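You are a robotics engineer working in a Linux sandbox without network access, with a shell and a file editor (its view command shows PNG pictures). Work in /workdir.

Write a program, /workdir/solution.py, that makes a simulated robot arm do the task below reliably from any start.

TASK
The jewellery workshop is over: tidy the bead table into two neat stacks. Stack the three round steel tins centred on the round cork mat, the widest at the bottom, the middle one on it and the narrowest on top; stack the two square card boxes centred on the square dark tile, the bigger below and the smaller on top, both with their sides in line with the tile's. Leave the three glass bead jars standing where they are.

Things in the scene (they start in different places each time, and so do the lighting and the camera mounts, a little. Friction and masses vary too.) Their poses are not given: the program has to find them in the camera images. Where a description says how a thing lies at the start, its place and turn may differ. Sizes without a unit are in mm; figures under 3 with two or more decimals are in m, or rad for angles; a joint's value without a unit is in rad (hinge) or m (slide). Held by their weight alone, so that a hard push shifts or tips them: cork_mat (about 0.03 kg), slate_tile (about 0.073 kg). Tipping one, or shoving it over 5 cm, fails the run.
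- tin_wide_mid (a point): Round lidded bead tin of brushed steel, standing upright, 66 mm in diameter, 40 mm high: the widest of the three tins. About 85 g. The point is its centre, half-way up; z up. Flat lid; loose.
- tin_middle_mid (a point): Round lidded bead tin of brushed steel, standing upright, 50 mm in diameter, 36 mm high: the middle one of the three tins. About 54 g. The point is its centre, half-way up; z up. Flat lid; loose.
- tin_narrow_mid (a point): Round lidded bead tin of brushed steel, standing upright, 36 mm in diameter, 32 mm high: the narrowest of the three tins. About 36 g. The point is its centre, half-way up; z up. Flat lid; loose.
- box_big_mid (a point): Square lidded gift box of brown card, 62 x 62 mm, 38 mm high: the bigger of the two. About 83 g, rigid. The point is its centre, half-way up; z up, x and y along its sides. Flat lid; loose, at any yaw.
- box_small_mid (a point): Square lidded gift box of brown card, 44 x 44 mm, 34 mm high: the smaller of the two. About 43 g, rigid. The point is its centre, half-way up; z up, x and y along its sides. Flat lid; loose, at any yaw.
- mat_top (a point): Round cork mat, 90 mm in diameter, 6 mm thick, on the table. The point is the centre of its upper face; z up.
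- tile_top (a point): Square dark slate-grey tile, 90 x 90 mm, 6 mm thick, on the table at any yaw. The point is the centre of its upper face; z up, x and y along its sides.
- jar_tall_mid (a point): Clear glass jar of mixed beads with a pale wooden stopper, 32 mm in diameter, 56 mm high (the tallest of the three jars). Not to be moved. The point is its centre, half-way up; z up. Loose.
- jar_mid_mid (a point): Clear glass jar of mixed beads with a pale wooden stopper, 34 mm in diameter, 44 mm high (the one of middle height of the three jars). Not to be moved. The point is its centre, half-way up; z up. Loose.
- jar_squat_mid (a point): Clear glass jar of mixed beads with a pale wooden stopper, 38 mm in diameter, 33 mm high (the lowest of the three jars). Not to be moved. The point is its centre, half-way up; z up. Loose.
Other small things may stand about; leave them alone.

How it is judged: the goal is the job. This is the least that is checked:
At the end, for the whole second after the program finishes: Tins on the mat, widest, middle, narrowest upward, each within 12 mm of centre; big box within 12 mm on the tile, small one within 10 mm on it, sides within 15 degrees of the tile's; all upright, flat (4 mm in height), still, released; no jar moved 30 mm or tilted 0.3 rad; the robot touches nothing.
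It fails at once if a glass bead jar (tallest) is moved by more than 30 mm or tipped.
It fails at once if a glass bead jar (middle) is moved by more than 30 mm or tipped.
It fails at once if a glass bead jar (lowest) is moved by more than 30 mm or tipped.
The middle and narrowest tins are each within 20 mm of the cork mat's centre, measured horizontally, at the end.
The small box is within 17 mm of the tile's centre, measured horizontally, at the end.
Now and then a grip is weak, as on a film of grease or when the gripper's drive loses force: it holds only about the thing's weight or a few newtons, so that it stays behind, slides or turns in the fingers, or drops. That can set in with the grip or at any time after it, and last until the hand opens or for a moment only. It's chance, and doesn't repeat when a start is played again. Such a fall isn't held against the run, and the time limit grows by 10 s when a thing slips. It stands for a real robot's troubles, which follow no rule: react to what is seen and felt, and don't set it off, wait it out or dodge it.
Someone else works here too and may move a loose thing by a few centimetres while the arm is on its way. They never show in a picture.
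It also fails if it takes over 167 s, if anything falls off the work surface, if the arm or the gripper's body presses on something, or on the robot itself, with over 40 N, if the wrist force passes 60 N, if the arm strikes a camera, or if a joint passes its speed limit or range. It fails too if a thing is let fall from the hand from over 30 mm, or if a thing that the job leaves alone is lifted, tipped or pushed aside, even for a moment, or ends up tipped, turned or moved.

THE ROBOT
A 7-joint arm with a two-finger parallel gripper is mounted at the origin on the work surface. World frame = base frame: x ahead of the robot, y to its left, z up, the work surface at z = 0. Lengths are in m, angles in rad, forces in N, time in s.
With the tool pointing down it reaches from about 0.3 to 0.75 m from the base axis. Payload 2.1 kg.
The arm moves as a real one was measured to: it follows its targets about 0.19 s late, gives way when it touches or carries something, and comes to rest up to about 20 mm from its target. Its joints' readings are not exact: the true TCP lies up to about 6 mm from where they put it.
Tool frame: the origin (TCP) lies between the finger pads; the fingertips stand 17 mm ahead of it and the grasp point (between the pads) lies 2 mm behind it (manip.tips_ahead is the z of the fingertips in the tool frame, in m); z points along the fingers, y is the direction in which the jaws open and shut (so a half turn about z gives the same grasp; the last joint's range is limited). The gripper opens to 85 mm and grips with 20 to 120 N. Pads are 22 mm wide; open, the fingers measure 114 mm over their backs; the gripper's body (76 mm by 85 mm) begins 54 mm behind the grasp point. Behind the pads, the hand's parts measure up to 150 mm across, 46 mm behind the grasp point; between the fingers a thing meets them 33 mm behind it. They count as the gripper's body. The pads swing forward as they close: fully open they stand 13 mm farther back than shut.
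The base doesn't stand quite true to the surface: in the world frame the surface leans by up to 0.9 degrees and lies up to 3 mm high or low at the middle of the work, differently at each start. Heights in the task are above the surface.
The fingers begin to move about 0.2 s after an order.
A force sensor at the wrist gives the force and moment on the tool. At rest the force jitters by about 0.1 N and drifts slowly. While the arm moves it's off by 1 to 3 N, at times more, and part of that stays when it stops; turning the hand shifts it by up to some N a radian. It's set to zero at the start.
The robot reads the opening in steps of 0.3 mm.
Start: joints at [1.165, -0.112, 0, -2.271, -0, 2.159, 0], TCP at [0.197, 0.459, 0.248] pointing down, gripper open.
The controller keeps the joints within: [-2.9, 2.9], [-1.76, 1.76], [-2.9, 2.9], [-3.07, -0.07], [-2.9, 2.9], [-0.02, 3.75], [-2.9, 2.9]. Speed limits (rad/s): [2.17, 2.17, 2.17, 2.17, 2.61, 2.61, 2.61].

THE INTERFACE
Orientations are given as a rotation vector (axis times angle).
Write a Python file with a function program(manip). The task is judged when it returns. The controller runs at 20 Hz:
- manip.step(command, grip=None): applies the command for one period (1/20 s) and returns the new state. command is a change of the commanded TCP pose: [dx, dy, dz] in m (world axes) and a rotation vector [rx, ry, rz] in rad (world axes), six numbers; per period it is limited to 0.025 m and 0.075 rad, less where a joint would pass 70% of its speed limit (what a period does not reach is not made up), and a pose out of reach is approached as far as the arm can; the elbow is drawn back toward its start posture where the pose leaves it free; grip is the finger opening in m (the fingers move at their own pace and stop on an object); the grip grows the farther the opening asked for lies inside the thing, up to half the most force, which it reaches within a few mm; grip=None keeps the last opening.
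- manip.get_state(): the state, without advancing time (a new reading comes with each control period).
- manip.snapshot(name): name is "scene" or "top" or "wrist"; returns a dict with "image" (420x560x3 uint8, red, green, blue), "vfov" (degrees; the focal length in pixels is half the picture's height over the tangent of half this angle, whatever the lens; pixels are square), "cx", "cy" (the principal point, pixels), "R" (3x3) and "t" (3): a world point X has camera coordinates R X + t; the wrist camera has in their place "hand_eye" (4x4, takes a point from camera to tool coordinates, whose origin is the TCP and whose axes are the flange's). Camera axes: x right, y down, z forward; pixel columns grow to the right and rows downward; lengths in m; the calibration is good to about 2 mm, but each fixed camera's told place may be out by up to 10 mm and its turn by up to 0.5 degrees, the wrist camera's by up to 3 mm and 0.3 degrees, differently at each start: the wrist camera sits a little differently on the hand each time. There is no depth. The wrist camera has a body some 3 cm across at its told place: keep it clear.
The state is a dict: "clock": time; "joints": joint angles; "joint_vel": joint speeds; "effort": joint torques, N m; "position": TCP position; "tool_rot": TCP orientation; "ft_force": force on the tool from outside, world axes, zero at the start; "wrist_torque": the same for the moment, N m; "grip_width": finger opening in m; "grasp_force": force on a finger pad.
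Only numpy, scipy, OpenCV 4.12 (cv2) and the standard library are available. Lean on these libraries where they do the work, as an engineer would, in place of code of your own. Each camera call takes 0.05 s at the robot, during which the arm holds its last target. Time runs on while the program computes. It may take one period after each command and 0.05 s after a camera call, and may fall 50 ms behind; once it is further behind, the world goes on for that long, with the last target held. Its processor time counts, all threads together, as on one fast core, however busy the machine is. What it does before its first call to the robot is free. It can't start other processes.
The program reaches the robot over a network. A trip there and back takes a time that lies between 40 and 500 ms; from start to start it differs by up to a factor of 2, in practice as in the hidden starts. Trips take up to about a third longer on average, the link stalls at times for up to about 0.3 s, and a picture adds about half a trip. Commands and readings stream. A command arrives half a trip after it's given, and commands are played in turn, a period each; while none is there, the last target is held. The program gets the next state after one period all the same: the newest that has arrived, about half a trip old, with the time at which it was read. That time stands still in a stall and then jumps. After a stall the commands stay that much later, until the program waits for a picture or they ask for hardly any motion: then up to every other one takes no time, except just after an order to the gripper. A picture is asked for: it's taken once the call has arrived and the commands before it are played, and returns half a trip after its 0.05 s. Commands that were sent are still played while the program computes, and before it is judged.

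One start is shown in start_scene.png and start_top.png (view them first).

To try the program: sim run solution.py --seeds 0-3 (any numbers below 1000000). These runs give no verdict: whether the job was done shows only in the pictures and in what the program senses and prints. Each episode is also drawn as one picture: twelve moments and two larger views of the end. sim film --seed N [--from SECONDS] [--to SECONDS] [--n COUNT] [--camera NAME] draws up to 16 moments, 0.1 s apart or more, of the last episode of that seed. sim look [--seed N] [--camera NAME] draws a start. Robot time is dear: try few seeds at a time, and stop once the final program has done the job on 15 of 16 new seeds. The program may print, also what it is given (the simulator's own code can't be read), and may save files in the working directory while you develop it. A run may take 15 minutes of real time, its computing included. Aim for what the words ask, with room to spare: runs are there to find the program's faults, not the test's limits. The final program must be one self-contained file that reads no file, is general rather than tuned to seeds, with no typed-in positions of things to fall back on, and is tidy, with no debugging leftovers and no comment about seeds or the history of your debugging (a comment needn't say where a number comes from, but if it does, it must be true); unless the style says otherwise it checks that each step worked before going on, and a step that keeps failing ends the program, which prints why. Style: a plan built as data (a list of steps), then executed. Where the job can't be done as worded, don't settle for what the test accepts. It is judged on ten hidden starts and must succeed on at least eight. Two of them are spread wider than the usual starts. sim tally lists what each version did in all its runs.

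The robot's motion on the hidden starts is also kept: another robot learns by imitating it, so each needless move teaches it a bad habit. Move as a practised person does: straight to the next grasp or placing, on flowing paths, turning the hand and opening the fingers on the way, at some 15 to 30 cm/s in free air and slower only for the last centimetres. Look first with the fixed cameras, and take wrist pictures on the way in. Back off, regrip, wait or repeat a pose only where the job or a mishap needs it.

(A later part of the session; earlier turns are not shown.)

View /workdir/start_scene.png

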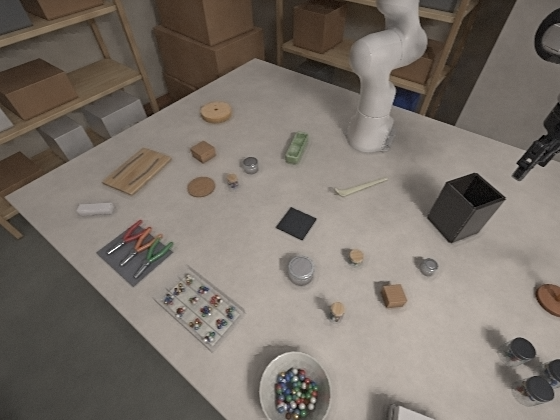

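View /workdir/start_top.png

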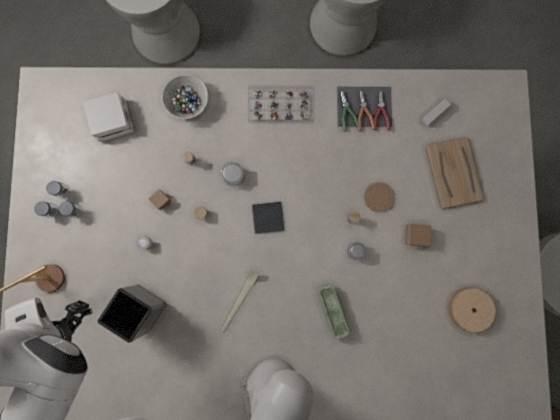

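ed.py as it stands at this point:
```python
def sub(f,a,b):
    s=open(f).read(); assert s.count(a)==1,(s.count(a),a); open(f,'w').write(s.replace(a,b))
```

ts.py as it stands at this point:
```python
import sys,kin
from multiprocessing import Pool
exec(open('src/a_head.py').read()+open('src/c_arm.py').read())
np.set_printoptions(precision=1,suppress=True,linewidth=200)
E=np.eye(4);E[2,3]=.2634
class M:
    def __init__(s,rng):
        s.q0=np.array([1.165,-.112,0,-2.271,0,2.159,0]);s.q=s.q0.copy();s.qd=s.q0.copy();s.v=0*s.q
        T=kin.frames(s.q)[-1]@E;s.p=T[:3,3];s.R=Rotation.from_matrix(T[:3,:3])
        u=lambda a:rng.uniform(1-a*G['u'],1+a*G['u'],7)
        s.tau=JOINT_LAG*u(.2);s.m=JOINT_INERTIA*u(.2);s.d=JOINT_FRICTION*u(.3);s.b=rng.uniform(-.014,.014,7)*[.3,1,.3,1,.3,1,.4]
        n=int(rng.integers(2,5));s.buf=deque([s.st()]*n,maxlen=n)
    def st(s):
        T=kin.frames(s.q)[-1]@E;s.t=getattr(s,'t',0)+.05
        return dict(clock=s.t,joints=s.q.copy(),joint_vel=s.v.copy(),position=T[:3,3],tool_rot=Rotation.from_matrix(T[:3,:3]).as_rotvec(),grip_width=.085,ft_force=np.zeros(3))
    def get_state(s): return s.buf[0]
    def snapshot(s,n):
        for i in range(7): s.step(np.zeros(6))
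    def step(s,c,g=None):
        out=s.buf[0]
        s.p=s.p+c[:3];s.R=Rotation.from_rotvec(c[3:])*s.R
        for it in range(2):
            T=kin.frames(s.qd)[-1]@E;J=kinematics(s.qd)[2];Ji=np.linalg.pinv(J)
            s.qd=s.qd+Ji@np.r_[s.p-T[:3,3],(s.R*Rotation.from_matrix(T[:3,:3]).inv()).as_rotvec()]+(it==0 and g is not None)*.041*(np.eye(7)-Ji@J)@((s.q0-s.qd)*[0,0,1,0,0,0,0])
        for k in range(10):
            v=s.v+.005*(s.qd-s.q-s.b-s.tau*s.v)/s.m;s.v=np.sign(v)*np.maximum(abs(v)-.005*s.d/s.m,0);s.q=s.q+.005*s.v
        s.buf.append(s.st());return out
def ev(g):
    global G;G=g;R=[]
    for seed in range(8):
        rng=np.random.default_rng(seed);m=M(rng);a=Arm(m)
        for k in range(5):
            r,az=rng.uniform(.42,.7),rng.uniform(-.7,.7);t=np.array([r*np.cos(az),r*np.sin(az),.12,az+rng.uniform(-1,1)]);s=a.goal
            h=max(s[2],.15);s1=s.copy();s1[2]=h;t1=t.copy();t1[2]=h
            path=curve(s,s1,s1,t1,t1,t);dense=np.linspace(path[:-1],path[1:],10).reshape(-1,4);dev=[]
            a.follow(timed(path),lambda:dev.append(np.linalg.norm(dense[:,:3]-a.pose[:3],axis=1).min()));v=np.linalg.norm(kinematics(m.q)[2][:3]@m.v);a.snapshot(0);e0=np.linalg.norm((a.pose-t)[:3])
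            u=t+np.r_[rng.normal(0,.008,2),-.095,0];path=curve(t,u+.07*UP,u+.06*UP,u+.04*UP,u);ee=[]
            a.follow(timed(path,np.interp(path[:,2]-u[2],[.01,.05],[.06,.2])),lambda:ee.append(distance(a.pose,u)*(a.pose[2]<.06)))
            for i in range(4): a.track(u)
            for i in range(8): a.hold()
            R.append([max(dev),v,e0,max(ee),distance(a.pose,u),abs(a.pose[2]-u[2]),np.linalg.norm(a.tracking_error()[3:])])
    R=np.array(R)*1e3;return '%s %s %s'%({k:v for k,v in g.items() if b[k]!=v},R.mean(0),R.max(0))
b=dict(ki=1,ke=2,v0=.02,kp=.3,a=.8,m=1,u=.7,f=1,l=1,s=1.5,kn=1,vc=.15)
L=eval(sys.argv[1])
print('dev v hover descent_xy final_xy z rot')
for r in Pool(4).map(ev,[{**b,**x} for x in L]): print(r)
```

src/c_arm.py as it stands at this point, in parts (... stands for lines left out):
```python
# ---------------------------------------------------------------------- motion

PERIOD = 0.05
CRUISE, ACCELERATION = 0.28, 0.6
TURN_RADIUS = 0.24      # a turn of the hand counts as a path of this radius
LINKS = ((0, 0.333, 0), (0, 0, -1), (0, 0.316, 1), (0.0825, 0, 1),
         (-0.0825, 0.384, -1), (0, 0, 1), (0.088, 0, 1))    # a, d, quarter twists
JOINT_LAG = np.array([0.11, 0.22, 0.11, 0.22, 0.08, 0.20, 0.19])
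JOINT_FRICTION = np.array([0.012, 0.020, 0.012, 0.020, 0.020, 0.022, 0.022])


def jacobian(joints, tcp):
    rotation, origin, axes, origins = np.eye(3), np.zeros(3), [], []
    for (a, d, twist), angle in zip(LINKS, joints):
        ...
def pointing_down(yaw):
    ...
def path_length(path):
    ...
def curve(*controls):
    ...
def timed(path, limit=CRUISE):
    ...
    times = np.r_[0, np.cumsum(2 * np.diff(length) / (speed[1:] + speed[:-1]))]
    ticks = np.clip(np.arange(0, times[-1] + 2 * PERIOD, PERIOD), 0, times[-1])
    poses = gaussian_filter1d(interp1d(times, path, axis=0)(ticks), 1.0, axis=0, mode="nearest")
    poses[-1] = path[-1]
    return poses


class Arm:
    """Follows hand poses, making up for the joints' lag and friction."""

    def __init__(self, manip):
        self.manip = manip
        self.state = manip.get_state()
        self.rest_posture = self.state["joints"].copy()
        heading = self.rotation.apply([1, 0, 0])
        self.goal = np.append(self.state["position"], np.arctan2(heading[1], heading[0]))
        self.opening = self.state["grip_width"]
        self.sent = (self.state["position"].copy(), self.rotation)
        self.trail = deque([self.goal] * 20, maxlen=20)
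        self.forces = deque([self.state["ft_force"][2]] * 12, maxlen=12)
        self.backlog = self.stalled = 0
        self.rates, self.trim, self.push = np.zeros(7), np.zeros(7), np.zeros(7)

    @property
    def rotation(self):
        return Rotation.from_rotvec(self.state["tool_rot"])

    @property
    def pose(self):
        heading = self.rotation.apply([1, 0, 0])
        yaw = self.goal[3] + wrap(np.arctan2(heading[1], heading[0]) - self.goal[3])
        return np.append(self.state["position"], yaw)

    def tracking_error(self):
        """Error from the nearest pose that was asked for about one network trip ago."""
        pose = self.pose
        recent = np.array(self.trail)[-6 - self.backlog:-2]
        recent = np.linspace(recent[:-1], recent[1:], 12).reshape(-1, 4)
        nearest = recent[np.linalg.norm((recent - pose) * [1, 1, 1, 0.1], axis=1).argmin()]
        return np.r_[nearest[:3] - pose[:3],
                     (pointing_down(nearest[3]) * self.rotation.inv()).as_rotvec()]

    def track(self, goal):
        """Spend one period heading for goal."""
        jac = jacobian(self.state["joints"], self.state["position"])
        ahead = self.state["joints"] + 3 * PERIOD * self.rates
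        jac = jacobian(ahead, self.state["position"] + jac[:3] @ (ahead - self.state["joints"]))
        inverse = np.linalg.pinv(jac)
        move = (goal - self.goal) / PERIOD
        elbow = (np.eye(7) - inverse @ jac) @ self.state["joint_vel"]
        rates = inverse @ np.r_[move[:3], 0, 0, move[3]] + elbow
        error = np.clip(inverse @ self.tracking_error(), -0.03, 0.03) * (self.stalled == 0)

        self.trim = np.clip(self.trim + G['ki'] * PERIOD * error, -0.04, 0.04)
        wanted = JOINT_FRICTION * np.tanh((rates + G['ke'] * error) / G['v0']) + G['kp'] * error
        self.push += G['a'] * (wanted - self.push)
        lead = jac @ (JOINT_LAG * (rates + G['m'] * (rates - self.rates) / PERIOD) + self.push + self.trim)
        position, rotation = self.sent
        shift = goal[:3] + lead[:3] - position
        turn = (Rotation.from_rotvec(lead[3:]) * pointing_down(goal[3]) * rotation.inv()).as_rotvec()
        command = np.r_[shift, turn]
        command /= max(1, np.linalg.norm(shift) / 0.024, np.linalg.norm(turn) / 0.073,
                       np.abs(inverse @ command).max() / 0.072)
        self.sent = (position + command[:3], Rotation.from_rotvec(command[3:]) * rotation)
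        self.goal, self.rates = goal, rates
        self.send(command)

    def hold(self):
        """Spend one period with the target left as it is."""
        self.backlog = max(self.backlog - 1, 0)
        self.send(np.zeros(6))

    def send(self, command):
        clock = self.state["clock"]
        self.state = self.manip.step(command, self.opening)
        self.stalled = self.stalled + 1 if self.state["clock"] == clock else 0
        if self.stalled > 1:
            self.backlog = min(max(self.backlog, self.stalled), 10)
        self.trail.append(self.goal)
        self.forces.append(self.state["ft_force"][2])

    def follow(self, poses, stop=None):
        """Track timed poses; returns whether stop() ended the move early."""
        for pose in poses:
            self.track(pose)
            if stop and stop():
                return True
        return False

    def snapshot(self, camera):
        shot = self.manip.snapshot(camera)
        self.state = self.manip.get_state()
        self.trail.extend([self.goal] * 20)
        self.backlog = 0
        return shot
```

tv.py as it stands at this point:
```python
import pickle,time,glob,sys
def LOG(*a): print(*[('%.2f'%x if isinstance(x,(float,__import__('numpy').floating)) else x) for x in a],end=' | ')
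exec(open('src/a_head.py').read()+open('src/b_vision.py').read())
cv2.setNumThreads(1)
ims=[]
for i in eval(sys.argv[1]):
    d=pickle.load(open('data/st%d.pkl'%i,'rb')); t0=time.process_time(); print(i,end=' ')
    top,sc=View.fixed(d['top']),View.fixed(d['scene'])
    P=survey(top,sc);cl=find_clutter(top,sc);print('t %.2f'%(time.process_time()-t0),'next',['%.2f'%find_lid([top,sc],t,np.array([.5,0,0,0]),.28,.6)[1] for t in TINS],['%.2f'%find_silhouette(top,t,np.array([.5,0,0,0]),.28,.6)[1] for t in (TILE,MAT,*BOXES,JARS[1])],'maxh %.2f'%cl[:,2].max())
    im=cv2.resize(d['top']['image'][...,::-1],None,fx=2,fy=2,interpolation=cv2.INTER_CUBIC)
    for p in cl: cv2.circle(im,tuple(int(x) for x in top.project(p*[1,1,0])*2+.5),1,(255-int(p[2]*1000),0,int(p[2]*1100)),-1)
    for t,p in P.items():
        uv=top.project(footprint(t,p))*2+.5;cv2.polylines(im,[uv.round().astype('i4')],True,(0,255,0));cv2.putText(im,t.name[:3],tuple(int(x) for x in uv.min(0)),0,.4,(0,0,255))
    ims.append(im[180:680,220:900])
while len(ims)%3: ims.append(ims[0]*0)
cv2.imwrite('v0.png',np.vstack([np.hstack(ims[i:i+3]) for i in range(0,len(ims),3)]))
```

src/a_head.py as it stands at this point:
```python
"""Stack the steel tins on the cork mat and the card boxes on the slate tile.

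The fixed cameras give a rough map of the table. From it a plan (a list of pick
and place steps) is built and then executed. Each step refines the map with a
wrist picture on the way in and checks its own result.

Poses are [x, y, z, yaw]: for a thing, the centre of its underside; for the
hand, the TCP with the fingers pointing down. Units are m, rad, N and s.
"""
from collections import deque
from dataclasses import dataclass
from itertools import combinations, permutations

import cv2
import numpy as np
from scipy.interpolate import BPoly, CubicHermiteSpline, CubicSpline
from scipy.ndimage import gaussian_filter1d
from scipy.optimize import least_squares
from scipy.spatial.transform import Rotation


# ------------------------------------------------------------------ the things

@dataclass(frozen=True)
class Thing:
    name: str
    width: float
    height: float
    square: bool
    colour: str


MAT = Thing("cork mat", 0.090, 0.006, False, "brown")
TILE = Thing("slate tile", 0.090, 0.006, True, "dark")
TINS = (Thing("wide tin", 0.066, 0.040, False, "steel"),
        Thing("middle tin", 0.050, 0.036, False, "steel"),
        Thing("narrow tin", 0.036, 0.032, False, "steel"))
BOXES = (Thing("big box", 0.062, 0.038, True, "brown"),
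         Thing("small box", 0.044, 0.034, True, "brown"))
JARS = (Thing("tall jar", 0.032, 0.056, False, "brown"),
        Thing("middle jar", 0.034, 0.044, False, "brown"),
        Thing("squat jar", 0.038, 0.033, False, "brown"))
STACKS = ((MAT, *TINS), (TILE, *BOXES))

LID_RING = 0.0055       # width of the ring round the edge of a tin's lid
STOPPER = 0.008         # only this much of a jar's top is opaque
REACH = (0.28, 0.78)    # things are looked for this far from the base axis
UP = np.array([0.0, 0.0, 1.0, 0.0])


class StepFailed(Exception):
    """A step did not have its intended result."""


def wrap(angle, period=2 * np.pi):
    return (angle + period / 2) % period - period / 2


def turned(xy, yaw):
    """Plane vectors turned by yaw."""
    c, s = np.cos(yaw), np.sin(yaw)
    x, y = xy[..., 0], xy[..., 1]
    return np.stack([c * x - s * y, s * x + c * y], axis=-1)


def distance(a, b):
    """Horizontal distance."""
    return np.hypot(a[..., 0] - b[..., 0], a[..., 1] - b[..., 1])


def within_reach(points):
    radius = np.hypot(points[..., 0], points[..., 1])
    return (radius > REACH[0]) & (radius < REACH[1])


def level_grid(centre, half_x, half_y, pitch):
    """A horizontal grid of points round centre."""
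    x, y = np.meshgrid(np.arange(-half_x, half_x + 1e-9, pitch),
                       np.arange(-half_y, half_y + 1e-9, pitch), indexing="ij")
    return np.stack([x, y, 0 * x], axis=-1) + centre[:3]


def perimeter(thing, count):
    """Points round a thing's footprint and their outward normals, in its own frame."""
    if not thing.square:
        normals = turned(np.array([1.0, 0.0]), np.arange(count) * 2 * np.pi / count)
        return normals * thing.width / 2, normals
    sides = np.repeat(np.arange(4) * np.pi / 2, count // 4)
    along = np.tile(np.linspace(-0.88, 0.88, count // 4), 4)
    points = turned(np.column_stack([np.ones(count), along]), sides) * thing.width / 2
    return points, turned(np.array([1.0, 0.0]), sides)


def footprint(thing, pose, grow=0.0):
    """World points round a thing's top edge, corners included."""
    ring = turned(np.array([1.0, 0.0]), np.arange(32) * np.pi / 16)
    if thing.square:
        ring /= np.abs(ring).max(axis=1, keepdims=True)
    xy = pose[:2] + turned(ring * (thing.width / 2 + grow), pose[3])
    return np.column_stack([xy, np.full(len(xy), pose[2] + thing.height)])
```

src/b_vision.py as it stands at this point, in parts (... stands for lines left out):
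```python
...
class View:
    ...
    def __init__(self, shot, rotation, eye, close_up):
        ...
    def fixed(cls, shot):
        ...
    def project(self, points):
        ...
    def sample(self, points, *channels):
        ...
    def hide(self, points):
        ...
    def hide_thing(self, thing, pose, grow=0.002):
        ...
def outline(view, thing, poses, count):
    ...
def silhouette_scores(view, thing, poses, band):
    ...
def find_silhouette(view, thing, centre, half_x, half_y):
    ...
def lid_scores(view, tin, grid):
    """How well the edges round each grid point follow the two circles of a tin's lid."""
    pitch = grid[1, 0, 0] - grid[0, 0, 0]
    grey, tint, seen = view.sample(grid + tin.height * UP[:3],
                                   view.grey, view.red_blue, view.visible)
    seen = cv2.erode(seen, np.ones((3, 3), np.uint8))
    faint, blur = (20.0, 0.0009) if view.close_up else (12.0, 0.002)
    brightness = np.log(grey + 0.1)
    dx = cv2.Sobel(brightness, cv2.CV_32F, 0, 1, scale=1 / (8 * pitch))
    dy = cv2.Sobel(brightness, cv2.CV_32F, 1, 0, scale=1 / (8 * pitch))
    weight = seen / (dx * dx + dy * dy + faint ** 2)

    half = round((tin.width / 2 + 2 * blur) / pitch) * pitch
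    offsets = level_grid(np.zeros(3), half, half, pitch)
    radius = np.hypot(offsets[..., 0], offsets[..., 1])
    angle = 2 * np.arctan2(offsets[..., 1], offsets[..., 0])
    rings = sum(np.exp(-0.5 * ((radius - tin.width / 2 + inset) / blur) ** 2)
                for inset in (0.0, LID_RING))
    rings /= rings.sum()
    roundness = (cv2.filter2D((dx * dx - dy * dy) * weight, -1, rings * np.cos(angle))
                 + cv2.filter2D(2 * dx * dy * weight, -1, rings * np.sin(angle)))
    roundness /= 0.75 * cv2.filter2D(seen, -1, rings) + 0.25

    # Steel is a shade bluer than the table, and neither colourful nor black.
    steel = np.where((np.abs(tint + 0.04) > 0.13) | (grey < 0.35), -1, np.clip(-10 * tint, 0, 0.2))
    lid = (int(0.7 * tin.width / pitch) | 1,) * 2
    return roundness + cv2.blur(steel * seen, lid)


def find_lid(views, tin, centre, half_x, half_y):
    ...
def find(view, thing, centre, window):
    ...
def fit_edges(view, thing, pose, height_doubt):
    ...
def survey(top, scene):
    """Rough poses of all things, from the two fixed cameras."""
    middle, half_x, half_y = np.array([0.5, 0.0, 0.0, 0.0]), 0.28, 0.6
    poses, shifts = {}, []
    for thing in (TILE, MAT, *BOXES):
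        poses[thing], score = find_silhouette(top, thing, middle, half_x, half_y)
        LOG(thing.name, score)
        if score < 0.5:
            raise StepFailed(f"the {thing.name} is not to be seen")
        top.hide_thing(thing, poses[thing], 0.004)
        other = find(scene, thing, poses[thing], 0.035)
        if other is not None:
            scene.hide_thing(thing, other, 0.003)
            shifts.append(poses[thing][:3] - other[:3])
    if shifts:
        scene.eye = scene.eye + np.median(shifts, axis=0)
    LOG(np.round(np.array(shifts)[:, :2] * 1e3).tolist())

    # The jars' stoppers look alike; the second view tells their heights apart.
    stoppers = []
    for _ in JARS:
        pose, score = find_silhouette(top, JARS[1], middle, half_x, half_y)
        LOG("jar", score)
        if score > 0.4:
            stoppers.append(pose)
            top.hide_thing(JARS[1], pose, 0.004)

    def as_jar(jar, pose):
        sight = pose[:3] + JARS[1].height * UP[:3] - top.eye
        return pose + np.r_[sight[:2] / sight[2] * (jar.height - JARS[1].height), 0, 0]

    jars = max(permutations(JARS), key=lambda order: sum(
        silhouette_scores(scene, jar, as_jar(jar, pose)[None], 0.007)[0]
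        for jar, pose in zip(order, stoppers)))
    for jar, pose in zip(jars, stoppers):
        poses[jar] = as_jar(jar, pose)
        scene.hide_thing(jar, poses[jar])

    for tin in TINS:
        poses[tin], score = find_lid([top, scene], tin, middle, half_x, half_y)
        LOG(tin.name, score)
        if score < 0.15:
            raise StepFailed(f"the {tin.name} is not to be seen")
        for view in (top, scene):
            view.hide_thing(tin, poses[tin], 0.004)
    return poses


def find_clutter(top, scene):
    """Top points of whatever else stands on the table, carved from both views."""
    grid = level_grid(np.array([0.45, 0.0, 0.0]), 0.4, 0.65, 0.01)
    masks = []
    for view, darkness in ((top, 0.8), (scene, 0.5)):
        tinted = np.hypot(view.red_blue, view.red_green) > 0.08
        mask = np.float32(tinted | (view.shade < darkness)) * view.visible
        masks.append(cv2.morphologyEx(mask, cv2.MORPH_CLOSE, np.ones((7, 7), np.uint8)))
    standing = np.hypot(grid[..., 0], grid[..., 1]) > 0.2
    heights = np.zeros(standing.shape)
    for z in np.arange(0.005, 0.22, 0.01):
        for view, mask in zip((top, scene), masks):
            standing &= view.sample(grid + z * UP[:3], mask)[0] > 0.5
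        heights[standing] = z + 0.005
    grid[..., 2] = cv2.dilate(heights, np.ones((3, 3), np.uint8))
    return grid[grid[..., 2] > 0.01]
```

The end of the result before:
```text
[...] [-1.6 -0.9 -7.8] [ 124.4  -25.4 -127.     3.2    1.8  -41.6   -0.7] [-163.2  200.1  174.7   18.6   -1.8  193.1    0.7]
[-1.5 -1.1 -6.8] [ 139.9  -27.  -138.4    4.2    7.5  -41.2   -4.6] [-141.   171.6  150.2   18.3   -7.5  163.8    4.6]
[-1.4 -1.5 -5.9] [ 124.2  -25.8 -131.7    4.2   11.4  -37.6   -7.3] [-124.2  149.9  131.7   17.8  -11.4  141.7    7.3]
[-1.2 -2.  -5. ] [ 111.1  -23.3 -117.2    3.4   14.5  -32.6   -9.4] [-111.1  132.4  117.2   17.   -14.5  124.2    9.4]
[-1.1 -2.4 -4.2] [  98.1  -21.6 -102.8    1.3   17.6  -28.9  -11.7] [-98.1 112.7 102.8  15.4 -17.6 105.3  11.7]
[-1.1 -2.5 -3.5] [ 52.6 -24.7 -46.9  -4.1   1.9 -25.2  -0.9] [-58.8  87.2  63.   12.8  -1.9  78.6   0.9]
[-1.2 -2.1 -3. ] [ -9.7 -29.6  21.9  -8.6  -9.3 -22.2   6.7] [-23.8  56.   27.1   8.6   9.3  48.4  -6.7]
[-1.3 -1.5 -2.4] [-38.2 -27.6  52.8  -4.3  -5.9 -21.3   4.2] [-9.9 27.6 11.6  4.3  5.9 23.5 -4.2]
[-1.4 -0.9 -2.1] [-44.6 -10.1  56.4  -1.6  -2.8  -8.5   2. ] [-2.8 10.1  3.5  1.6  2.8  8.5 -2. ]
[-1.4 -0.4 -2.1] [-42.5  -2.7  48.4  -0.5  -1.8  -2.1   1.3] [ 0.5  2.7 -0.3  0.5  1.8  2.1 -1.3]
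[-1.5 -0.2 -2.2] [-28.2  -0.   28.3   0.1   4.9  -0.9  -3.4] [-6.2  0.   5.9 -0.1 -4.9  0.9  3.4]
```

```bash
cd /workdir; python3 - <<'E'
from ed import sub
f='src/c_arm.py'
sub(f,'''                # The elbow's swing is the controller's choice: keep up with it.
                swing = self.state["joint_vel"] + G['kn'] * (self.state["joints"] - self.past[-4])
''','''                # The controller swings the elbow back upright; so does this model of it.
                swing = G['kn'] * (self.state["joints"] - self.past[0])
                swing[2] -= 0.82 * joints[2]
''')
sub(f,"* 4, maxlen=4","* 8, maxlen=8")
sub('ts.py',"ki=1,ke=2,v0=.02,kp=.3,a=.8,m=1,u=.7,f=1,l=1,s=1.5,kn=1","ki=.7,ke=1,v0=.01,kp=.3,a=.9,m=1,u=.7,f=.9,l=1,s=1.5,kn=.2")
E
time OPENBLAS_NUM_THREADS=1 python3 ts.py "[dict(u=0),{},dict(ki=.3),dict(ki=1.5),dict(ke=0),dict(ke=2),dict(v0=.005),dict(v0=.02,ke=2),dict(kp=0),dict(kp=.6),dict(m=.7),dict(m=1.3),dict(f=.75),dict(l=.85),dict(kn=0),dict(vc=1)]"
```

```text
dev v hover descent_xy final_xy z rot
{'u': 0} [8.3 6.4 2.9 3.3 2.2 1.4 5.4] [11.4 17.2  7.2  8.   6.4  4.6 14.3]
{} [10.4  9.4  3.5  4.9  2.9  1.6  7.3] [20.6 37.8  6.5  8.4  6.3  3.6 14.5]
{'ki': 0.3} [10.5  8.3  3.7  4.8  3.2  2.1  8.1] [18.7 37.5  8.6  8.4  6.4  5.6 17.2]
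{'ki': 1.5} [10.7 11.6  3.8  5.1  2.9  1.8  7.3] [22.2 46.1  7.7  9.8  6.7  4.4 13.3]
{'ke': 0} [10.5  4.6  4.1  4.9  3.2  1.8  8.8] [20.4 21.1  7.9  7.5  6.6  4.7 17.9]
{'ke': 2} [10.3 11.9  3.4  4.6  2.5  1.6  6.1] [20.1 41.1  9.7  9.3  5.4  3.5 11. ]
{'v0': 0.005} [10.2 11.1  3.4  4.7  2.6  1.5  6.4] [19.3 39.8 10.5  8.7  5.4  3.4 13.9]
{'ke': 2, 'v0': 0.02} [11.   9.8  3.6  5.   3.4  1.8  8. ] [21.7 38.5  7.4  8.2  6.   4.5 13.4]
{'kp': 0} [10.9  6.4  3.9  5.1  3.2  1.9  8. ] [21.6 29.8  6.7  8.1  6.9  4.8 16.9]
{'kp': 0.6} [10.  13.4  3.4  4.6  2.6  1.6  6. ] [19.2 64.7  8.9  9.5  6.6  4.  11.4]
{'m': 0.7} [11.8 16.4  4.4  5.1  3.   2.4  8.4] [21.1 62.6 11.1 10.7  6.6  5.9 16.2]
{'m': 1.3} [10.2 10.   3.5  4.8  2.6  1.5  6.1] [19.2 50.4  7.5  9.   6.   4.3 13. ]
{'f': 0.75} [10.3  6.3  3.7  4.8  3.4  1.4  8. ] [20.8 28.2  7.9  8.7  7.6  5.8 13.9]
{'l': 0.85} [8.1 6.1 3.8 4.1 2.7 1.1 6.3] [13.4 20.9 10.5  7.2  7.9  4.6 12.4]
{'kn': 0} [10.4  9.5  3.4  4.8  2.9  1.6  7.3] [20.4 37.9  6.5  8.4  6.1  3.6 14. ]
{'vc': 1} [10.  10.3  3.8  5.2  3.1  2.1  7.5] [19.4 40.8  7.2  9.6  6.3  4.7 13.6]

real	0m23.199s
user	1m24.944s
sys	0m0.262s
```

```bash
cd /workdir; python3 - <<'E'
from ed import sub
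f='src/c_arm.py'
s=open(f).read()
s=s[:s.index('class Arm')].replace("(1 + 2 * G['s'])","3").replace("G['s']","1.5")
s=s.replace("[0.13, 0.23, 0.13, 0.23, 0.08, 0.21, 0.21]","[0.11, 0.20, 0.11, 0.20, 0.06, 0.18, 0.18]").replace("[0.017, 0.023, 0.017, 0.024, 0.022, 0.024, 0.026]","[0.015, 0.020, 0.015, 0.021, 0.020, 0.021, 0.023]")
s+='''class Arm:
    """Follows hand poses, making up for the joints' lag and friction."""

    def __init__(self, manip):
        self.manip = manip
        self.state = manip.get_state()
        self.joints = self.state["joints"].copy()
        heading = self.rotation.apply([1, 0, 0])
        self.goal = np.append(self.state["position"], np.arctan2(heading[1], heading[0]))
        self.opening = FULL_OPENING
        self.sent = (self.state["position"].copy(), self.rotation)
        self.trail = deque([self.goal] * 20, maxlen=20)
        self.forces = deque([self.state["ft_force"][2]] * 16, maxlen=16)
        self.backlog = self.stalled = 0
        self.rates, self.trim, self.push = np.zeros(7), np.zeros(7), np.zeros(7)

    @property
    def rotation(self):
        return Rotation.from_rotvec(self.state["tool_rot"])

    @property
    def pose(self):
        heading = self.rotation.apply([1, 0, 0])
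        yaw = self.goal[3] + wrap(np.arctan2(heading[1], heading[0]) - self.goal[3])
        return np.append(self.state["position"], yaw)

    @property
    def pressure(self):
        """How much the upward force on the hand has just grown."""
        return self.forces[-1] - np.median(self.forces)

    def tracking_error(self):
        """Error from the nearest pose that was asked for about one network trip ago."""
        pose = self.pose
        recent = np.array(self.trail)[-7 - self.backlog:-2]
        recent = np.linspace(recent[:-1], recent[1:], 12).reshape(-1, 4)
        nearest = recent[np.linalg.norm((recent - pose) * [1, 1, 1, 0.1], axis=1).argmin()]
        return twist(pose[:3], self.rotation, nearest[:3], pointing_down(nearest[3]))

    def track(self, goal, correct=True):
        """Spend one period heading for goal."""
        joints = self.joints
        for elbow_pull in (ELBOW_PULL, 0.0):
            *tool, jacobian = kinematics(joints)
            inverse = np.linalg.pinv(jacobian)
            swing = (np.eye(7) - inverse @ jacobian)[2] * elbow_pull * joints[2]
            joints = joints + inverse @ twist(*tool, goal[:3], pointing_down(goal[3])) - swing
        rates = (joints - self.joints) / PERIOD
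        error = np.zeros(7)
        if correct and not self.stalled:
            error = np.clip(inverse @ self.tracking_error(), -0.03, 0.03)

        calm = 1 / (1 + (np.linalg.norm(jacobian[:3] @ rates) / 0.15) ** 2)
        self.trim = np.clip(self.trim + calm * PERIOD * error, -0.04, 0.04)
        wanted = (JOINT_FRICTION * np.tanh((rates + 2 * error) / 0.01) + 0.3 * error
                  + JOINT_INERTIA * (rates - self.rates) / PERIOD)
        self.push += 0.8 * (wanted - self.push)
        target = kinematics(joints + JOINT_LAG * rates + self.push + self.trim)[:2]
        command = twist(*self.sent, *target)
        command /= max(1, np.linalg.norm(command[:3]) / 0.024, np.linalg.norm(command[3:]) / 0.073,
                       np.abs(inverse @ command).max() / 0.068)
        self.sent = (self.sent[0] + command[:3], Rotation.from_rotvec(command[3:]) * self.sent[1])
        self.goal, self.joints, self.rates = goal, joints, rates

        clock = self.state["clock"]
        self.state = self.manip.step(command, self.opening)
        self.stalled = self.stalled + 1 if self.state["clock"] == clock else 0
        self.backlog = min(max(self.backlog, self.stalled), 10)
        self.trail.append(goal)
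        self.forces.append(self.state["ft_force"][2])

    def stay(self, seconds, until):
        """Keep still until the condition holds; returns whether it did in time."""
        for _ in range(round(seconds / PERIOD)):
            self.track(self.goal, correct=False)
            if until():
                return True
        return False

    def follow(self, poses, stop):
        """Track timed poses; if stop() holds, slow to a halt on the path and return True."""
        for index, pose in enumerate(poses):
            self.track(pose)
            if stop():
                ahead = np.minimum(index + np.cumsum(np.linspace(0.9, 0, 8)), len(poses) - 1)
                for slower in CubicSpline(np.arange(len(poses)), poses)(ahead):
                    self.track(slower)
                return True
        return False

    def feel(self, poses, force):
        """Track timed poses; if the hand meets a force, stop there and return True."""
        for pose, limit in zip(poses, np.broadcast_to(force, len(poses))):
            self.track(pose)
            if self.pressure > limit:
                self.track(np.r_[pose[:2], self.pose[2], pose[3]], correct=False, jump=True)
                return True
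        return False

    def snapshot(self, camera):
        shot = self.manip.snapshot(camera)
        self.state = self.manip.get_state()
        self.trail.extend([self.goal] * self.trail.maxlen)
        self.forces.extend([self.state["ft_force"][2]] * self.forces.maxlen)
        self.backlog = 0
        return shot


'''
s=s.replace('''def track(self, goal, correct=True):
        """Spend one period heading for goal."""''','''def track(self, goal, correct=True, jump=False):
        """Spend one period heading for goal; a jump resets the goal and is not a motion."""''').replace('''        rates = (joints - self.joints) / PERIOD
''','''        if jump:
            self.joints, self.rates = joints, np.zeros(7)
        rates = (joints - self.joints) / PERIOD
''')
s=s.replace("JOINT_LAG = ","ELBOW_PULL = 0.041      # share of the elbow's swing that the controller undoes each period\nFULL_OPENING = 0.085\nJOINT_LAG = ",1)
open(f,'w').write(s)

f='src/b_vision.py'
sub('src/a_head.py','(0.28, 0.78)','(0.31, 0.77)')
sub(f,'''    grey, tint, seen = view.sample(grid + tin.height * UP[:3],
                                   view.grey, view.red_blue, view.visible)''','''    grey, shade, tint, seen = view.sample(grid + tin.height * UP[:3], view.grey, view.shade,
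                                          view.red_blue, view.visible)''')
sub(f,"(np.abs(tint + 0.04) > 0.13) | (grey < 0.35)","(tint > 0.05) | (shade < darkest)")
sub(f,"faint, blur = (20.0, 0.0009) if view.close_up else (12.0, 0.002)","faint, blur, darkest = (20.0, 0.0009, 0.3) if view.close_up else (12.0, 0.002, 0.58)")
s=open(f).read()
a=s.index("    for tin in TINS:\n        poses[tin], score");b=s.index("def find_clutter")
s=s[:a]+'''    # Find three lids first, and only then decide which tin is which.
    grid = level_grid(middle, half_x + 0.04, half_y + 0.04, 0.0025)
    scores = np.array([lid_scores(top, tin, grid) + lid_scores(scene, tin, grid) for tin in TINS]) / 2
    scores[:, ~within_reach(grid)] = -1
    lids = []
    for _ in TINS:
        LOG("lid", scores.max())
        if scores.max() < 0.25:
            raise StepFailed("not all three tins are to be seen")
        spot = grid.reshape(-1, 3)[scores.max(axis=0).argmax()]
        away = distance(grid, spot)
        lids.append((np.append(spot, 0.0), scores[:, away < 0.008].max(axis=1)))
        scores[:, away < 0.042] = -1
    LOG("nextlid", scores.max())
    lids = max(permutations(lids), key=lambda order: np.trace([fits for _, fits in order]))
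    for tin, (pose, _) in zip(TINS, lids):
        poses[tin] = pose
    return poses


'''+s[b:]
s=s.replace("def find_clutter(top, scene):","def find_clutter(top, scene, poses):").replace('''    heights = np.zeros(standing.shape)
''','''    for thing, pose in poses.items():
        standing &= distance(grid, pose) > thing.width / 2 + 0.025
    heights = np.zeros(standing.shape)
''').replace("0.005, 0.22, 0.01","0.005, 0.2, 0.01")
open(f,'w').write(s)
sub('tv.py','find_clutter(top,sc)','find_clutter(top,sc,P)')
E
cat > src/d_hand.py <<'E'
# -------------------------------------------------------------------- the hand

TIPS_SHUT = 0.017       # how far the shut fingertips stand ahead of the TCP
PAD_HALF_WIDTH = 0.011
TIPS_ABOVE_BASE = 0.010  # a thing is gripped with the fingertips this far above its underside


def tips_ahead(opening):
    """The pads swing back on their links as they open."""
    return TIPS_SHUT - 0.0567 + np.sqrt(0.057 ** 2 - (opening / 2 - 0.006) ** 2)


def grasp_pose(thing, pose, yaw):
    return np.r_[pose[:2], pose[2] + TIPS_ABOVE_BASE + tips_ahead(thing.width), yaw]


def clearance(hands, opening, obstacles, held=None):
    """For each hand pose, the gap to the nearest obstacle (given by its top points)."""
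    x, y = np.moveaxis(turned(obstacles[:, :2] - hands[:, None, :2], -hands[:, 3:]), -1, 0)
    rise = obstacles[:, 2] - (hands[:, 2:3] - tips_ahead(opening))
    backs = np.maximum(opening / 2 + np.interp(rise, [0, 0.015, 0.03, 0.05], [0.01, 0.0145, 0.016, 0.033]),
                       np.interp(rise, [0.035, 0.06], [0, 0.066]))
    faces = np.where(rise < 0.036, opening / 2, -1)
    flanks = np.interp(rise, [0, 0.03, 0.045, 0.058], [PAD_HALF_WIDTH, 0.014, 0.02, 0.04])
    camera = np.maximum(flanks, np.interp(rise, [0.08, 0.1], [0, 0.097]))
    gap = np.max([x - flanks, -x - camera, np.abs(y) - backs, faces - np.abs(y), -rise], axis=0)
    if held:
        radial = np.maximum(np.abs(x), np.abs(y)) if held.square else np.hypot(x, y)
        gap = np.minimum(gap, np.maximum(radial - held.width / 2, -rise - TIPS_ABOVE_BASE))
    return gap.min(axis=1, initial=0.1)


@dataclass(frozen=True)
class Grip:
    yaw: float
    opening: float
    room: float
    cost: float


def choose_grip(thing, pose, obstacles, from_yaw):
    """Hand yaw and opening for a thing at pose: clear of its neighbours, with little turning."""
    bearing = np.arctan2(pose[1], pose[0])
    yaws = pose[3] + np.arange(4) * np.pi / 2 if thing.square else from_yaw + np.arange(48) * np.pi / 24
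    yaws = bearing + wrap(yaws - bearing)
    yaws = yaws[np.abs(yaws - bearing) < 2.3]
    hands = np.array([grasp_pose(thing, pose, yaw) for yaw in yaws])
    near = obstacles[(distance(obstacles, pose) < 0.14) & (obstacles[:, 2] > pose[2] + 0.012)]
    effort = 0.12 * np.abs(yaws - from_yaw) + 0.03 * (yaws - bearing) ** 2
    grips = []
    for play in (0.013, 0.009, 0.006, 0.004):
        opening = min(thing.width + 2 * play, FULL_OPENING)
        room = clearance(hands, opening, near)
        cost = effort + 6 * np.exp(-room / 0.004) + 4 * np.exp((thing.width - opening) / 0.006)
        best = cost.argmin()
        grips.append(Grip(yaws[best], opening, room[best], cost[best]))
    return min(grips, key=lambda grip: grip.cost)


def flight(start, goal, opening, obstacles, held):
    """The lowest arch from start to goal that clears the obstacles."""
    middle = (start + goal) / 2
    radius = np.hypot(*middle[:2])
    wanted = min(0.42, np.hypot(*start[:2]), np.hypot(*goal[:2]))
    middle[:2] *= 1 + 3 * max(wanted - radius, 0) / radius
    obstacles = obstacles[distance(obstacles, start) + distance(obstacles, goal)
                          < distance(start, goal) + 0.26]
    for height in goal[2] + np.arange(9) * 0.02:
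        over_start, over_middle, over_goal = (np.r_[pose[:2], max(pose[2], height), pose[3]]
                                              for pose in (start, middle, goal))
        path = curve(start, over_start, over_start, over_middle, over_goal, over_goal, goal)
        probes = path[np.r_[0:12, 12:80:3, -1]]
        gaps = clearance(probes, opening, obstacles, held)
        needed = np.minimum(gaps[0] - 0.002 + 0.25 * (distance(probes, start) - 0.01).clip(0),
                            gaps[-1] - 0.002 + 0.25 * distance(probes, goal))
        if np.all(gaps >= np.minimum(needed, 0.03)):
            break
    return path


def descent(start, goal, straight):
    """A path down to goal whose last part, about straight long, is vertical."""
    drop = max(start[2] - goal[2], straight)
    return curve(start, goal + drop * 0.9 * UP, goal + (drop + straight) / 2 * UP,
                 goal + straight * UP, goal)


class WristCamera:
    """The wrist camera, its place on the hand corrected from a picture of the open fingers."""

    def __init__(self, arm):
        self.arm = arm
        shot = arm.snapshot("wrist")
        self.axes, told = shot["hand_eye"][:3, :3], shot["hand_eye"][:3, 3]
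        view = View(shot, self.axes.T, told, close_up=True)
        half = arm.state["grip_width"] / 2
        tips = tips_ahead(2 * half)
        steps = np.arange(-0.007, 0.007, 0.0001)

        def darkens_at(point, direction):
            line = np.array(point) + np.outer(steps, direction)
            grey = view.sample(line[None], view.grey)[0][0]
            return line[gaussian_filter1d(grey, 4, order=1, mode="nearest").argmin()]

        faces = [darkens_at([0, side * half, tips], [0, side, 0])[1] for side in (1, -1)]
        flanks = [darkens_at([-PAD_HALF_WIDTH, face * 1.035, tips], [1, 0, 0])[0] for face in faces]
        seen = np.array([np.mean(flanks), np.mean(faces), tips])
        place = [-PAD_HALF_WIDTH, 0, tips] - (seen - told) * 2 * half / (faces[0] - faces[1])
        LOG("handeye", np.round((place - told) * 1e3, 1))
        self.place = place if np.abs(place - told).max() < 0.006 else told

    def look(self):
        """A close-up in world coordinates, with the hand's own parts hidden."""
        shot = self.arm.snapshot("wrist")
        tool, tcp = self.arm.rotation.as_matrix(), self.arm.state["position"]
        view = View(shot, (tool @ self.axes).T, tcp + tool @ self.place, close_up=True)
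        half = self.arm.state["grip_width"] / 2
        tips = tips_ahead(2 * half)
        parts = (   # cross-sections: half-width in x, inner and outer y, z
            ((0.012, half - 0.001, half + 0.01, tips + 0.001), (0.014, half - 0.001, half + 0.02, tips - 0.038)),
            ((0.016, half - 0.003, half + 0.022, tips - 0.036), (0.021, 0.008, 0.08, -0.064), (0.021, 0.0, 0.08, -0.09)),
            ((0.020, 0.0, 0.08, -0.06), (0.02, 0.0, 0.08, -0.09)))
        for side in (1, -1):
            for sections in parts:
                corners = [[sign * x, side * y, z] for x, *ys, z in sections for y in ys for sign in (1, -1)]
                view.hide(tcp + np.array(corners) @ tool.T)
        return view


E
cat > src/e_task.py <<'E'
# --------------------------------------------------------- the map and the plan

OFF_CENTRE = 0.006      # a thing further than this from its support's centre is set again
OFF_LINE = 0.12         # likewise for a box's sides


def obstacle_points(poses, clutter, without=None):
    return np.vstack([clutter] + [footprint(thing, pose) for thing, pose in poses.items()
                                  if thing is not without])


def seat_on(support, poses):
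    return poses[support] + support.height * UP


def is_seated(thing, support, poses, slack=1.0):
    miss = poses[thing] - seat_on(support, poses)
    askew = abs(wrap(miss[3], np.pi / 2)) if thing.square else 0.0
    return np.hypot(*miss[:2]) < slack * OFF_CENTRE and askew < slack * OFF_LINE


class Table:
    """Where everything is: surveyed from afar, then corrected by close-ups."""

    def __init__(self, arm):
        self.arm = arm
        top, scene = (View.fixed(arm.snapshot(name)) for name in ("top", "scene"))
        told = scene.eye
        self.surveyed = survey(top, scene)
        self.scene_shift = scene.eye - told
        self.surveyed_clutter = find_clutter(top, scene, self.surveyed)
        self.known = {}         # poses from close-ups
        self.misfits = [np.append(-self.scene_shift / 2, 0.0)]

    @property
    def shift(self):
        """What takes a surveyed pose to where the arm finds it."""
        return np.median(self.misfits[len(self.misfits) > 2:], axis=0)

    @property
    def poses(self):
        shift = self.shift
        return {thing: pose + shift for thing, pose in self.surveyed.items()} | self.known

    @property
    def clutter(self):
        return self.surveyed_clutter + self.shift[:3]

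    def obstacles(self, without=None):
        return obstacle_points(self.poses, self.clutter, without)

    def measure(self, view, thing, window):
        """Look for a thing in a close-up, near its last pose; returns whether it was seen."""
        pose = find(view, thing, self.poses[thing], window)
        if pose is None:
            LOG("  no", thing.name)
            return False
        pose, fit = fit_edges(view, thing, pose, 0.0002 if thing in JARS else 0.004)
        LOG("  saw", thing.name, np.round(pose * [1e3, 1e3, 1e3, 57.3], 1), np.round((pose - self.poses[thing])[:3] * 1e3, 1), "fit %.2f" % fit)
        if fit < (0.2 if thing in JARS else 0.45):
            return False
        if thing not in self.known and thing not in JARS:
            misfit = (pose - self.surveyed[thing]) * [1, 1, 1, 0]
            if distance(misfit, self.shift) < 0.02:
                self.misfits.append(misfit)
        self.known[thing] = pose
        view.hide_thing(thing, pose)
        return True

    def measure_neighbours(self, view, thing):
        """Update the loose things that stand in plain sight on the table near a thing."""
        poses = self.poses
        for other in (*BOXES, *TINS, *JARS):
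            pose = poses.get(other)
            if pose is None or not 0.03 < distance(pose, poses[thing]) < 0.15:
                continue
            stacked = any(distance(pose, poses[base]) < 0.02 for base in (MAT, TILE))
            in_sight = view.sample(footprint(other, pose)[None], view.visible)[0].mean() > 0.5
            if in_sight and not stacked:
                self.measure(view, other, 0.05)

    def fixed_views(self):
        """New pictures from the fixed cameras, in the coordinates of the close-ups."""
        top, scene = (View.fixed(self.arm.snapshot(name)) for name in ("top", "scene"))
        top.eye = top.eye + self.shift[:3]
        scene.eye = scene.eye + self.scene_shift + self.shift[:3]
        return top, scene

    def search(self, thing):
        """Look for a lost thing all over the table with the fixed cameras."""
        views = self.fixed_views()
        for view in views:
            for other, pose in self.poses.items():
                if other not in (thing, MAT, TILE):
                    view.hide_thing(other, pose, 0.004)
        area = (np.array([0.5, 0.0, self.shift[2], 0.0]), 0.28, 0.6)
        if thing.colour == "steel":
            pose, _ = find_lid(views, thing, *area)
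        else:
            pose, _ = max((find_silhouette(view, thing, *area) for view in views),
                          key=lambda found: found[1])
        self.known[thing] = pose


@dataclass(frozen=True)
class Step:
    action: str                 # "pick", "place" or "withdraw"
    thing: Thing = None
    support: Thing = None       # None: the thing's first spot on the table


def make_plan(table, hand):
    """The steps that finish both stacks, in the order that is shortest and leaves most room."""
    poses, clutter = table.poses, table.clutter
    clearing, queues = [], []
    for stack in STACKS:
        moves = list(zip(stack[1:], stack))
        while moves and is_seated(*moves[0], poses, slack=1.5):
            moves.pop(0)
        queues.append(moves)
        clearing += [(thing, None) for thing, support in moves[:0:-1]
                     if distance(poses[thing], poses[support]) < support.width / 2]

    def cost(moves):
        future, at, total = dict(poses), hand, 0.0
        for thing, support in moves:
            obstacles = obstacle_points(future, clutter, thing)
            for pose in (future[thing], seat_on(support, future)):
                grip = choose_grip(thing, pose, obstacles, at[3])
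                total += distance(at, pose) + grip.cost
                at = grasp_pose(thing, pose, grip.yaw)
            future[thing] = seat_on(support, future)
        return total

    def merged(slots):
        first, second = iter(queues[0]), iter(queues[1])
        return [next(first if slot in slots else second) for slot in range(count)]

    count = sum(map(len, queues))
    moves = min(map(merged, combinations(range(count), len(queues[0]))), key=cost)
    steps = [Step(action, thing, support)
             for thing, support in clearing + moves for action in ("pick", "place")]
    return steps + [Step("withdraw")]


# ------------------------------------------------------------------- execution

LOOK_ABOVE_GRASP = 0.085    # heights from which the wrist camera looks on the way in
LOOK_ABOVE_SEAT = 0.06
MOVED = 0.07                # how far from its last pose a thing is looked for
TRIES = 5


class Replan(StepFailed):
    """The table is no longer as the plan assumed."""


class Worker:
    """Carries out the plan's steps; each raises StepFailed unless it has worked."""

    def __init__(self, manip):
        self.arm = Arm(manip)
        self.table = Table(self.arm)
        self.camera = WristCamera(self.arm)
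        self.held = None
        self.in_hand = None     # the held thing's pose relative to the hand

    def grip_lost(self):
        return self.held is not None and self.arm.state["grip_width"] < self.held.width - 0.006

    def fly(self, goal, opening=None):
        """Arch over to goal, setting the fingers once they are clear of what they held."""
        arm, start = self.arm, self.arm.goal
        width = self.held.width if self.held else max(arm.opening, opening or 0)
        path = flight(start, goal, width, self.table.obstacles(self.held), self.held)

        def watch():
            if opening and arm.goal[2] > min(start[2] + 0.04, goal[2] - 0.005):
                arm.opening = opening
            return self.note_loss()

        if arm.follow(timed(path), watch):
            raise Replan("a thing slipped from the fingers")

    def note_loss(self):
        """If the held thing is gone, expect it on the table below the hand."""
        if not self.grip_lost():
            return False
        pose, last = self.held_pose(), self.table.poses[self.held]
        if distance(pose, last) > 0.02:
            self.table.known[self.held] = np.r_[pose[:2], self.table.shift[2], pose[3]]
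        self.held = None
        return True

    def held_pose(self):
        hand = self.arm.pose
        return hand + np.r_[turned(self.in_hand[:2], hand[3]), self.in_hand[2:]]

    def set_held_pose(self, pose):
        hand = self.arm.pose
        self.in_hand = np.r_[turned((pose - hand)[:2], -hand[3]), pose[2] - hand[2], 0.0]

    def look(self):
        """A close-up; a held thing is measured in the fingers, then hidden."""
        view = self.camera.look()
        if self.note_loss():
            raise Replan("a thing slipped from the fingers")
        if self.held:
            expected, best = self.held_pose(), 0.45
            for slide, sink in ((0, 0), (0.005, 0), (-0.005, 0), (0, 0.007), (0, 0.014), (0.01, 0), (-0.01, 0)):
                guess = expected + np.r_[turned(np.array([slide, 0]), expected[3]), -sink, 0]
                pose, fit = fit_edges(view, self.held, guess, 0.002)
                LOG("  held", np.round(self.in_hand * 1e3, 1), np.round(np.r_[turned((pose - expected)[:2], -expected[3]), (pose - expected)[2:]] * 1e3, 1), "fit %.2f" % fit)
                if fit > best:
                    self.set_held_pose(pose)
                    best = fit + 0.05
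                if best > 0.75:
                    break
            view.hide_thing(self.held, self.held_pose())
        return view

    def locate(self, thing):
        """Measure a thing that should be below the hand, and its neighbours."""
        view = self.look()
        if not self.table.measure(view, thing, MOVED):
            # From higher up and further on, the camera sees past the fingers.
            hand = self.arm.goal
            self.fly(hand + np.r_[turned(np.array([0.05, 0]), hand[3]), 0.06, 0])
            view = self.look()
            if not self.table.measure(view, thing, 2 * MOVED):
                self.table.search(thing)
                raise StepFailed(f"the {thing.name} is not where it was expected")
        self.table.measure_neighbours(view, thing)

    def grip_at(self, thing, pose):
        return choose_grip(thing, pose, self.table.obstacles(thing), self.arm.goal[3])

    def open_fingers(self, opening):
        self.arm.opening, self.held = opening, None
        if not self.arm.stay(2.0, lambda: self.arm.state["grip_width"] > opening - 0.004):
            raise Replan("the fingers did not open")

    def pick(self, step):
        arm, table, thing = self.arm, self.table, step.thing
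        grip = self.grip_at(thing, table.poses[thing])
        self.fly(grasp_pose(thing, table.poses[thing], grip.yaw) + LOOK_ABOVE_GRASP * UP, grip.opening)
        self.locate(thing)

        pose = table.poses[thing]
        grip = self.grip_at(thing, pose)
        LOG("  grip", "%.2f %.3f room %.4f" % (grip.yaw, grip.opening, grip.room))
        if grip.room < -0.002:
            raise Replan(f"there is no room for the fingers beside the {thing.name}")
        arm.opening = grip.opening
        goal = grasp_pose(thing, pose, grip.yaw)
        path = descent(arm.goal, goal, 0.05)
        limit = np.interp(path[:, 2] - goal[2], [0.02, 0.06], [0.08, 0.2])
        if arm.feel(timed(path, limit), force=5.0):
            raise StepFailed(f"the fingers met something on the way to the {thing.name}")

        arm.opening = thing.width - 0.012
        arm.feel([goal] * 4, force=5.0)
        arm.stay(2.0, lambda: arm.state["grasp_force"] > 12 or arm.state["grip_width"] < thing.width - 0.006)
        LOG("  closed", np.round((arm.pose - goal) * 1e3, 1), "%.4f %.1f" % (arm.state["grip_width"], arm.state["grasp_force"]))
        if abs(arm.state["grip_width"] - thing.width) > 0.004:
            self.open_fingers(grip.opening)
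            raise StepFailed(f"the fingers did not close squarely on the {thing.name}")
        self.held = thing
        self.set_held_pose(pose)
        self.in_hand[1] = 0.0

    def seat(self, step):
        if step.support:
            return seat_on(step.support, self.table.poses)
        return self.table.surveyed[step.thing] + self.table.shift

    def hand_over(self, seat, yaw):
        """The hand pose that puts the held thing on seat."""
        return np.r_[seat[:2] - turned(self.in_hand[:2], yaw), seat[2] - self.in_hand[2], yaw]

    def place(self, step):
        arm, table, thing, support = self.arm, self.table, step.thing, step.support
        seat = self.seat(step)
        self.fly(self.hand_over(seat, self.grip_at(thing, seat).yaw) + LOOK_ABOVE_SEAT * UP)
        if support:
            self.locate(support)
            if support not in (MAT, TILE) and distance(self.seat(step), seat) > 0.012:
                self.place(Step("place", thing))
                raise Replan(f"the {support.name} has been moved")

        seat = self.seat(step)
        grip = self.grip_at(thing, seat)
        goal = self.hand_over(seat, grip.yaw)
        path = descent(arm.goal, goal - 0.012 * UP, 0.04)
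        poses = timed(path, np.interp(path[:, 2] - goal[2], [0.006, 0.04], [0.028, 0.18]))
        touched = arm.feel(poses, force=np.where(poses[:, 2] > goal[2] + 0.008, 5.0, 2.0))
        LOG("  down", touched, np.round((arm.pose - goal) * 1e3, 1), "room %.4f" % grip.room)
        if self.note_loss():
            raise Replan(f"the {thing.name} slipped from the fingers")
        if touched and arm.pose[2] > goal[2] + 0.02:
            raise StepFailed(f"the {thing.name} met something on the way down")
        table.known[thing] = np.r_[self.held_pose()[:2], seat[2], arm.pose[3]]
        self.open_fingers(grip.opening)

        if not table.measure(self.look(), thing, 0.02):
            LOG("  UNSEEN")
        if support and not is_seated(thing, support, table.poses):
            LOG("  OFF")

    def withdraw(self, step):
        self.fly(self.arm.goal + 0.08 * UP)


def program(manip):
    cv2.setNumThreads(1)
    try:
        worker = Worker(manip)
    except StepFailed as failure:
        print(f"Stopped before moving: {failure}.")
        return
    plan = make_plan(worker.table, worker.arm.goal)
    failures = Counter()
    while plan:
        step = plan[0]
        LOG("%.1f" % worker.arm.state["clock"], step.action, step.thing and step.thing.name)
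        try:
            getattr(worker, step.action)(step)
            plan.pop(0)
        except StepFailed as failure:
            failures[step] += 1
            if failures[step] == TRIES:
                print(f"Stopped after {TRIES} tries at one step: {failure}.")
                return
            print(f"Trying again: {failure}.")
            if isinstance(failure, Replan):
                plan = make_plan(worker.table, worker.arm.goal)
    print("Both stacks are built.")
E
sed -i 's/from collections import deque/from collections import Counter, deque/' src/a_head.py
cat > src/z_dev.py <<'E'

def LOG(*a): print(*a)
_program=program
def program(manip):
    import pickle,time
    rec=[]; W={}
    class M:
        def get_state(s):
            r=manip.get_state(); rec.append(('state',r)); return r
        def step(s,c,g=None):
            r=manip.step(c,g); a=W['a']; rec.append(('step',r,np.array(c),g,a.goal.copy(),a.joints.copy(),a.trim.copy())); return r
        def snapshot(s,n):
            r=manip.snapshot(n); rec.append(('shot',r,n)); return r
    i0=Arm.__init__
    def i1(s,m): W['a']=s; i0(s,m)
    Arm.__init__=i1
    try: _program(M())
    finally:
        m=M(); m.snapshot('wrist'); m.get_state(); m.snapshot('top'); m.snapshot('scene')
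        pickle.dump(rec,open('/workdir/data/last.pkl','wb'))
E
cat > run.sh <<'E'
cat src/[a-e]_*.py src/z_dev.py > dev.py
for s in "$@"; do sim run dev.py --seeds $s > data/log$s.txt; mv data/last.pkl data/run$s.pkl; cat data/log$s.txt; done
E
python3 tv.py "range(14)" | sed 's/.*jar [0-9.]* | lid/lid/; s/| t .*//'
cat > a7.py <<'E'
import pickle,glob,time
LOG=print
exec(''.join(open(f).read() for f in sorted(glob.glob('src/[a-e]_*.py'))))
for i in range(14):
    d=pickle.load(open('data/st%d.pkl'%i,'rb'))
    class M:
        def get_state(s): return d['state']
        def snapshot(s,n): return d[n]
    LOG=lambda *a: print(*a,end=' ') if a[0]=='handeye' else 0
    w=Worker(M());t=time.process_time();p=make_plan(w.table,w.arm.goal);t1=time.process_time()
    th=p[0].thing;path=flight(w.arm.goal,grasp_pose(th,w.table.poses[th],0)+.085*UP,.085,w.table.obstacles(),None)
    print([s.thing.name for s in p[:-1:2]],'%.2f %.2f'%(t1-t,time.process_time()-t1),path[::16,2].round(2))
E
OPENBLAS_NUM_THREADS=1 python3 a7.py
```

```text
lid 0.80 | lid 0.75 | lid 0.71 | nextlid 0.28 
lid 0.66 | lid 0.62 | lid 0.59 | nextlid 0.31 
lid 0.73 | lid 0.49 | lid 0.43 | nextlid 0.32 
lid 0.76 | lid 0.64 | lid 0.56 | nextlid 0.30 
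lid 0.76 | lid 0.68 | lid 0.58 | nextlid 0.27 
lid 0.69 | lid 0.67 | lid 0.55 | nextlid 0.36 
lid 0.67 | lid 0.62 | lid 0.54 | nextlid 0.29 
lid 0.81 | lid 0.79 | lid 0.65 | nextlid 0.25 
lid 0.73 | lid 0.64 | lid 0.59 | nextlid 0.29 
lid 0.69 | lid 0.67 | lid 0.66 | nextlid 0.35 
lid 0.73 | lid 0.70 | lid 0.65 | nextlid 0.28 
lid 0.61 | lid 0.53 | lid 0.29 | nextlid 0.27 
lid 0.67 | lid 0.57 | lid 0.52 | nextlid 0.33 
lid 0.69 | lid 0.62 | lid 0.54 | nextlid 0.28 
handeye [-2.3  0.8  2.2] ['wide tin', 'middle tin', 'big box', 'narrow tin', 'small box'] 0.06 0.01 [0.25 0.24 0.23 0.22 0.21]
handeye [-2.  -2.3  1.6] ['big box', 'wide tin', 'small box', 'middle tin', 'narrow tin'] 0.06 0.01 [0.25 0.24 0.23 0.22 0.2 ]
handeye [-3.1  0.3  0.8] ['big box', 'small box', 'wide tin', 'middle tin', 'narrow tin'] 0.06 0.00 [0.25 0.22 0.19 0.16 0.13]
handeye [-0.6 -0.   2.5] ['big box', 'wide tin', 'middle tin', 'small box', 'narrow tin'] 0.06 0.01 [0.25 0.25 0.24 0.24 0.21]
handeye [-0.3 -0.1 -1.2] ['wide tin', 'middle tin', 'narrow tin', 'big box', 'small box'] 0.06 0.01 [0.25 0.24 0.23 0.22 0.2 ]
handeye [ 1.3  0.5 -0.3] ['wide tin', 'middle tin', 'big box', 'narrow tin', 'small box'] 0.06 0.00 [0.25 0.22 0.19 0.16 0.13]
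handeye [-0.9  0.8  3.3] ['wide tin', 'middle tin', 'big box', 'small box', 'narrow tin'] 0.05 0.00 [0.25 0.22 0.19 0.16 0.13]
handeye [-0.8 -0.9  1.9] ['wide tin', 'middle tin', 'big box', 'small box', 'narrow tin'] 0.06 0.01 [0.25 0.25 0.24 0.24 0.21]
handeye [-1.5 -1.   1.8] ['wide tin', 'big box', 'middle tin', 'small box', 'narrow tin'] 0.07 0.01 [0.25 0.24 0.23 0.22 0.21]
handeye [-0.8  1.   1.6] ['wide tin', 'big box', 'small box', 'middle tin', 'narrow tin'] 0.06 0.01 [0.25 0.25 0.24 0.24 0.21]
handeye [-2.6 -2.  -0.2] ['wide tin', 'middle tin', 'big box', 'narrow tin', 'small box'] 0.07 0.01 [0.25 0.24 0.23 0.23 0.21]
handeye [-3.2  0.7  0.2] ['big box', 'wide tin', 'middle tin', 'narrow tin', 'small box'] 0.06 0.00 [0.25 0.22 0.19 0.16 0.13]
handeye [ 0.2 -0.5  3. ] ['wide tin', 'big box', 'small box', 'middle tin', 'narrow tin'] 0.07 0.01 [0.25 0.25 0.24 0.24 0.2 ]
handeye [-0.9  1.3  2.2] ['wide tin', 'middle tin', 'narrow tin', 'big box', 'small box'] 0.06 0.00 [0.25 0.22 0.19 0.16 0.13]
```

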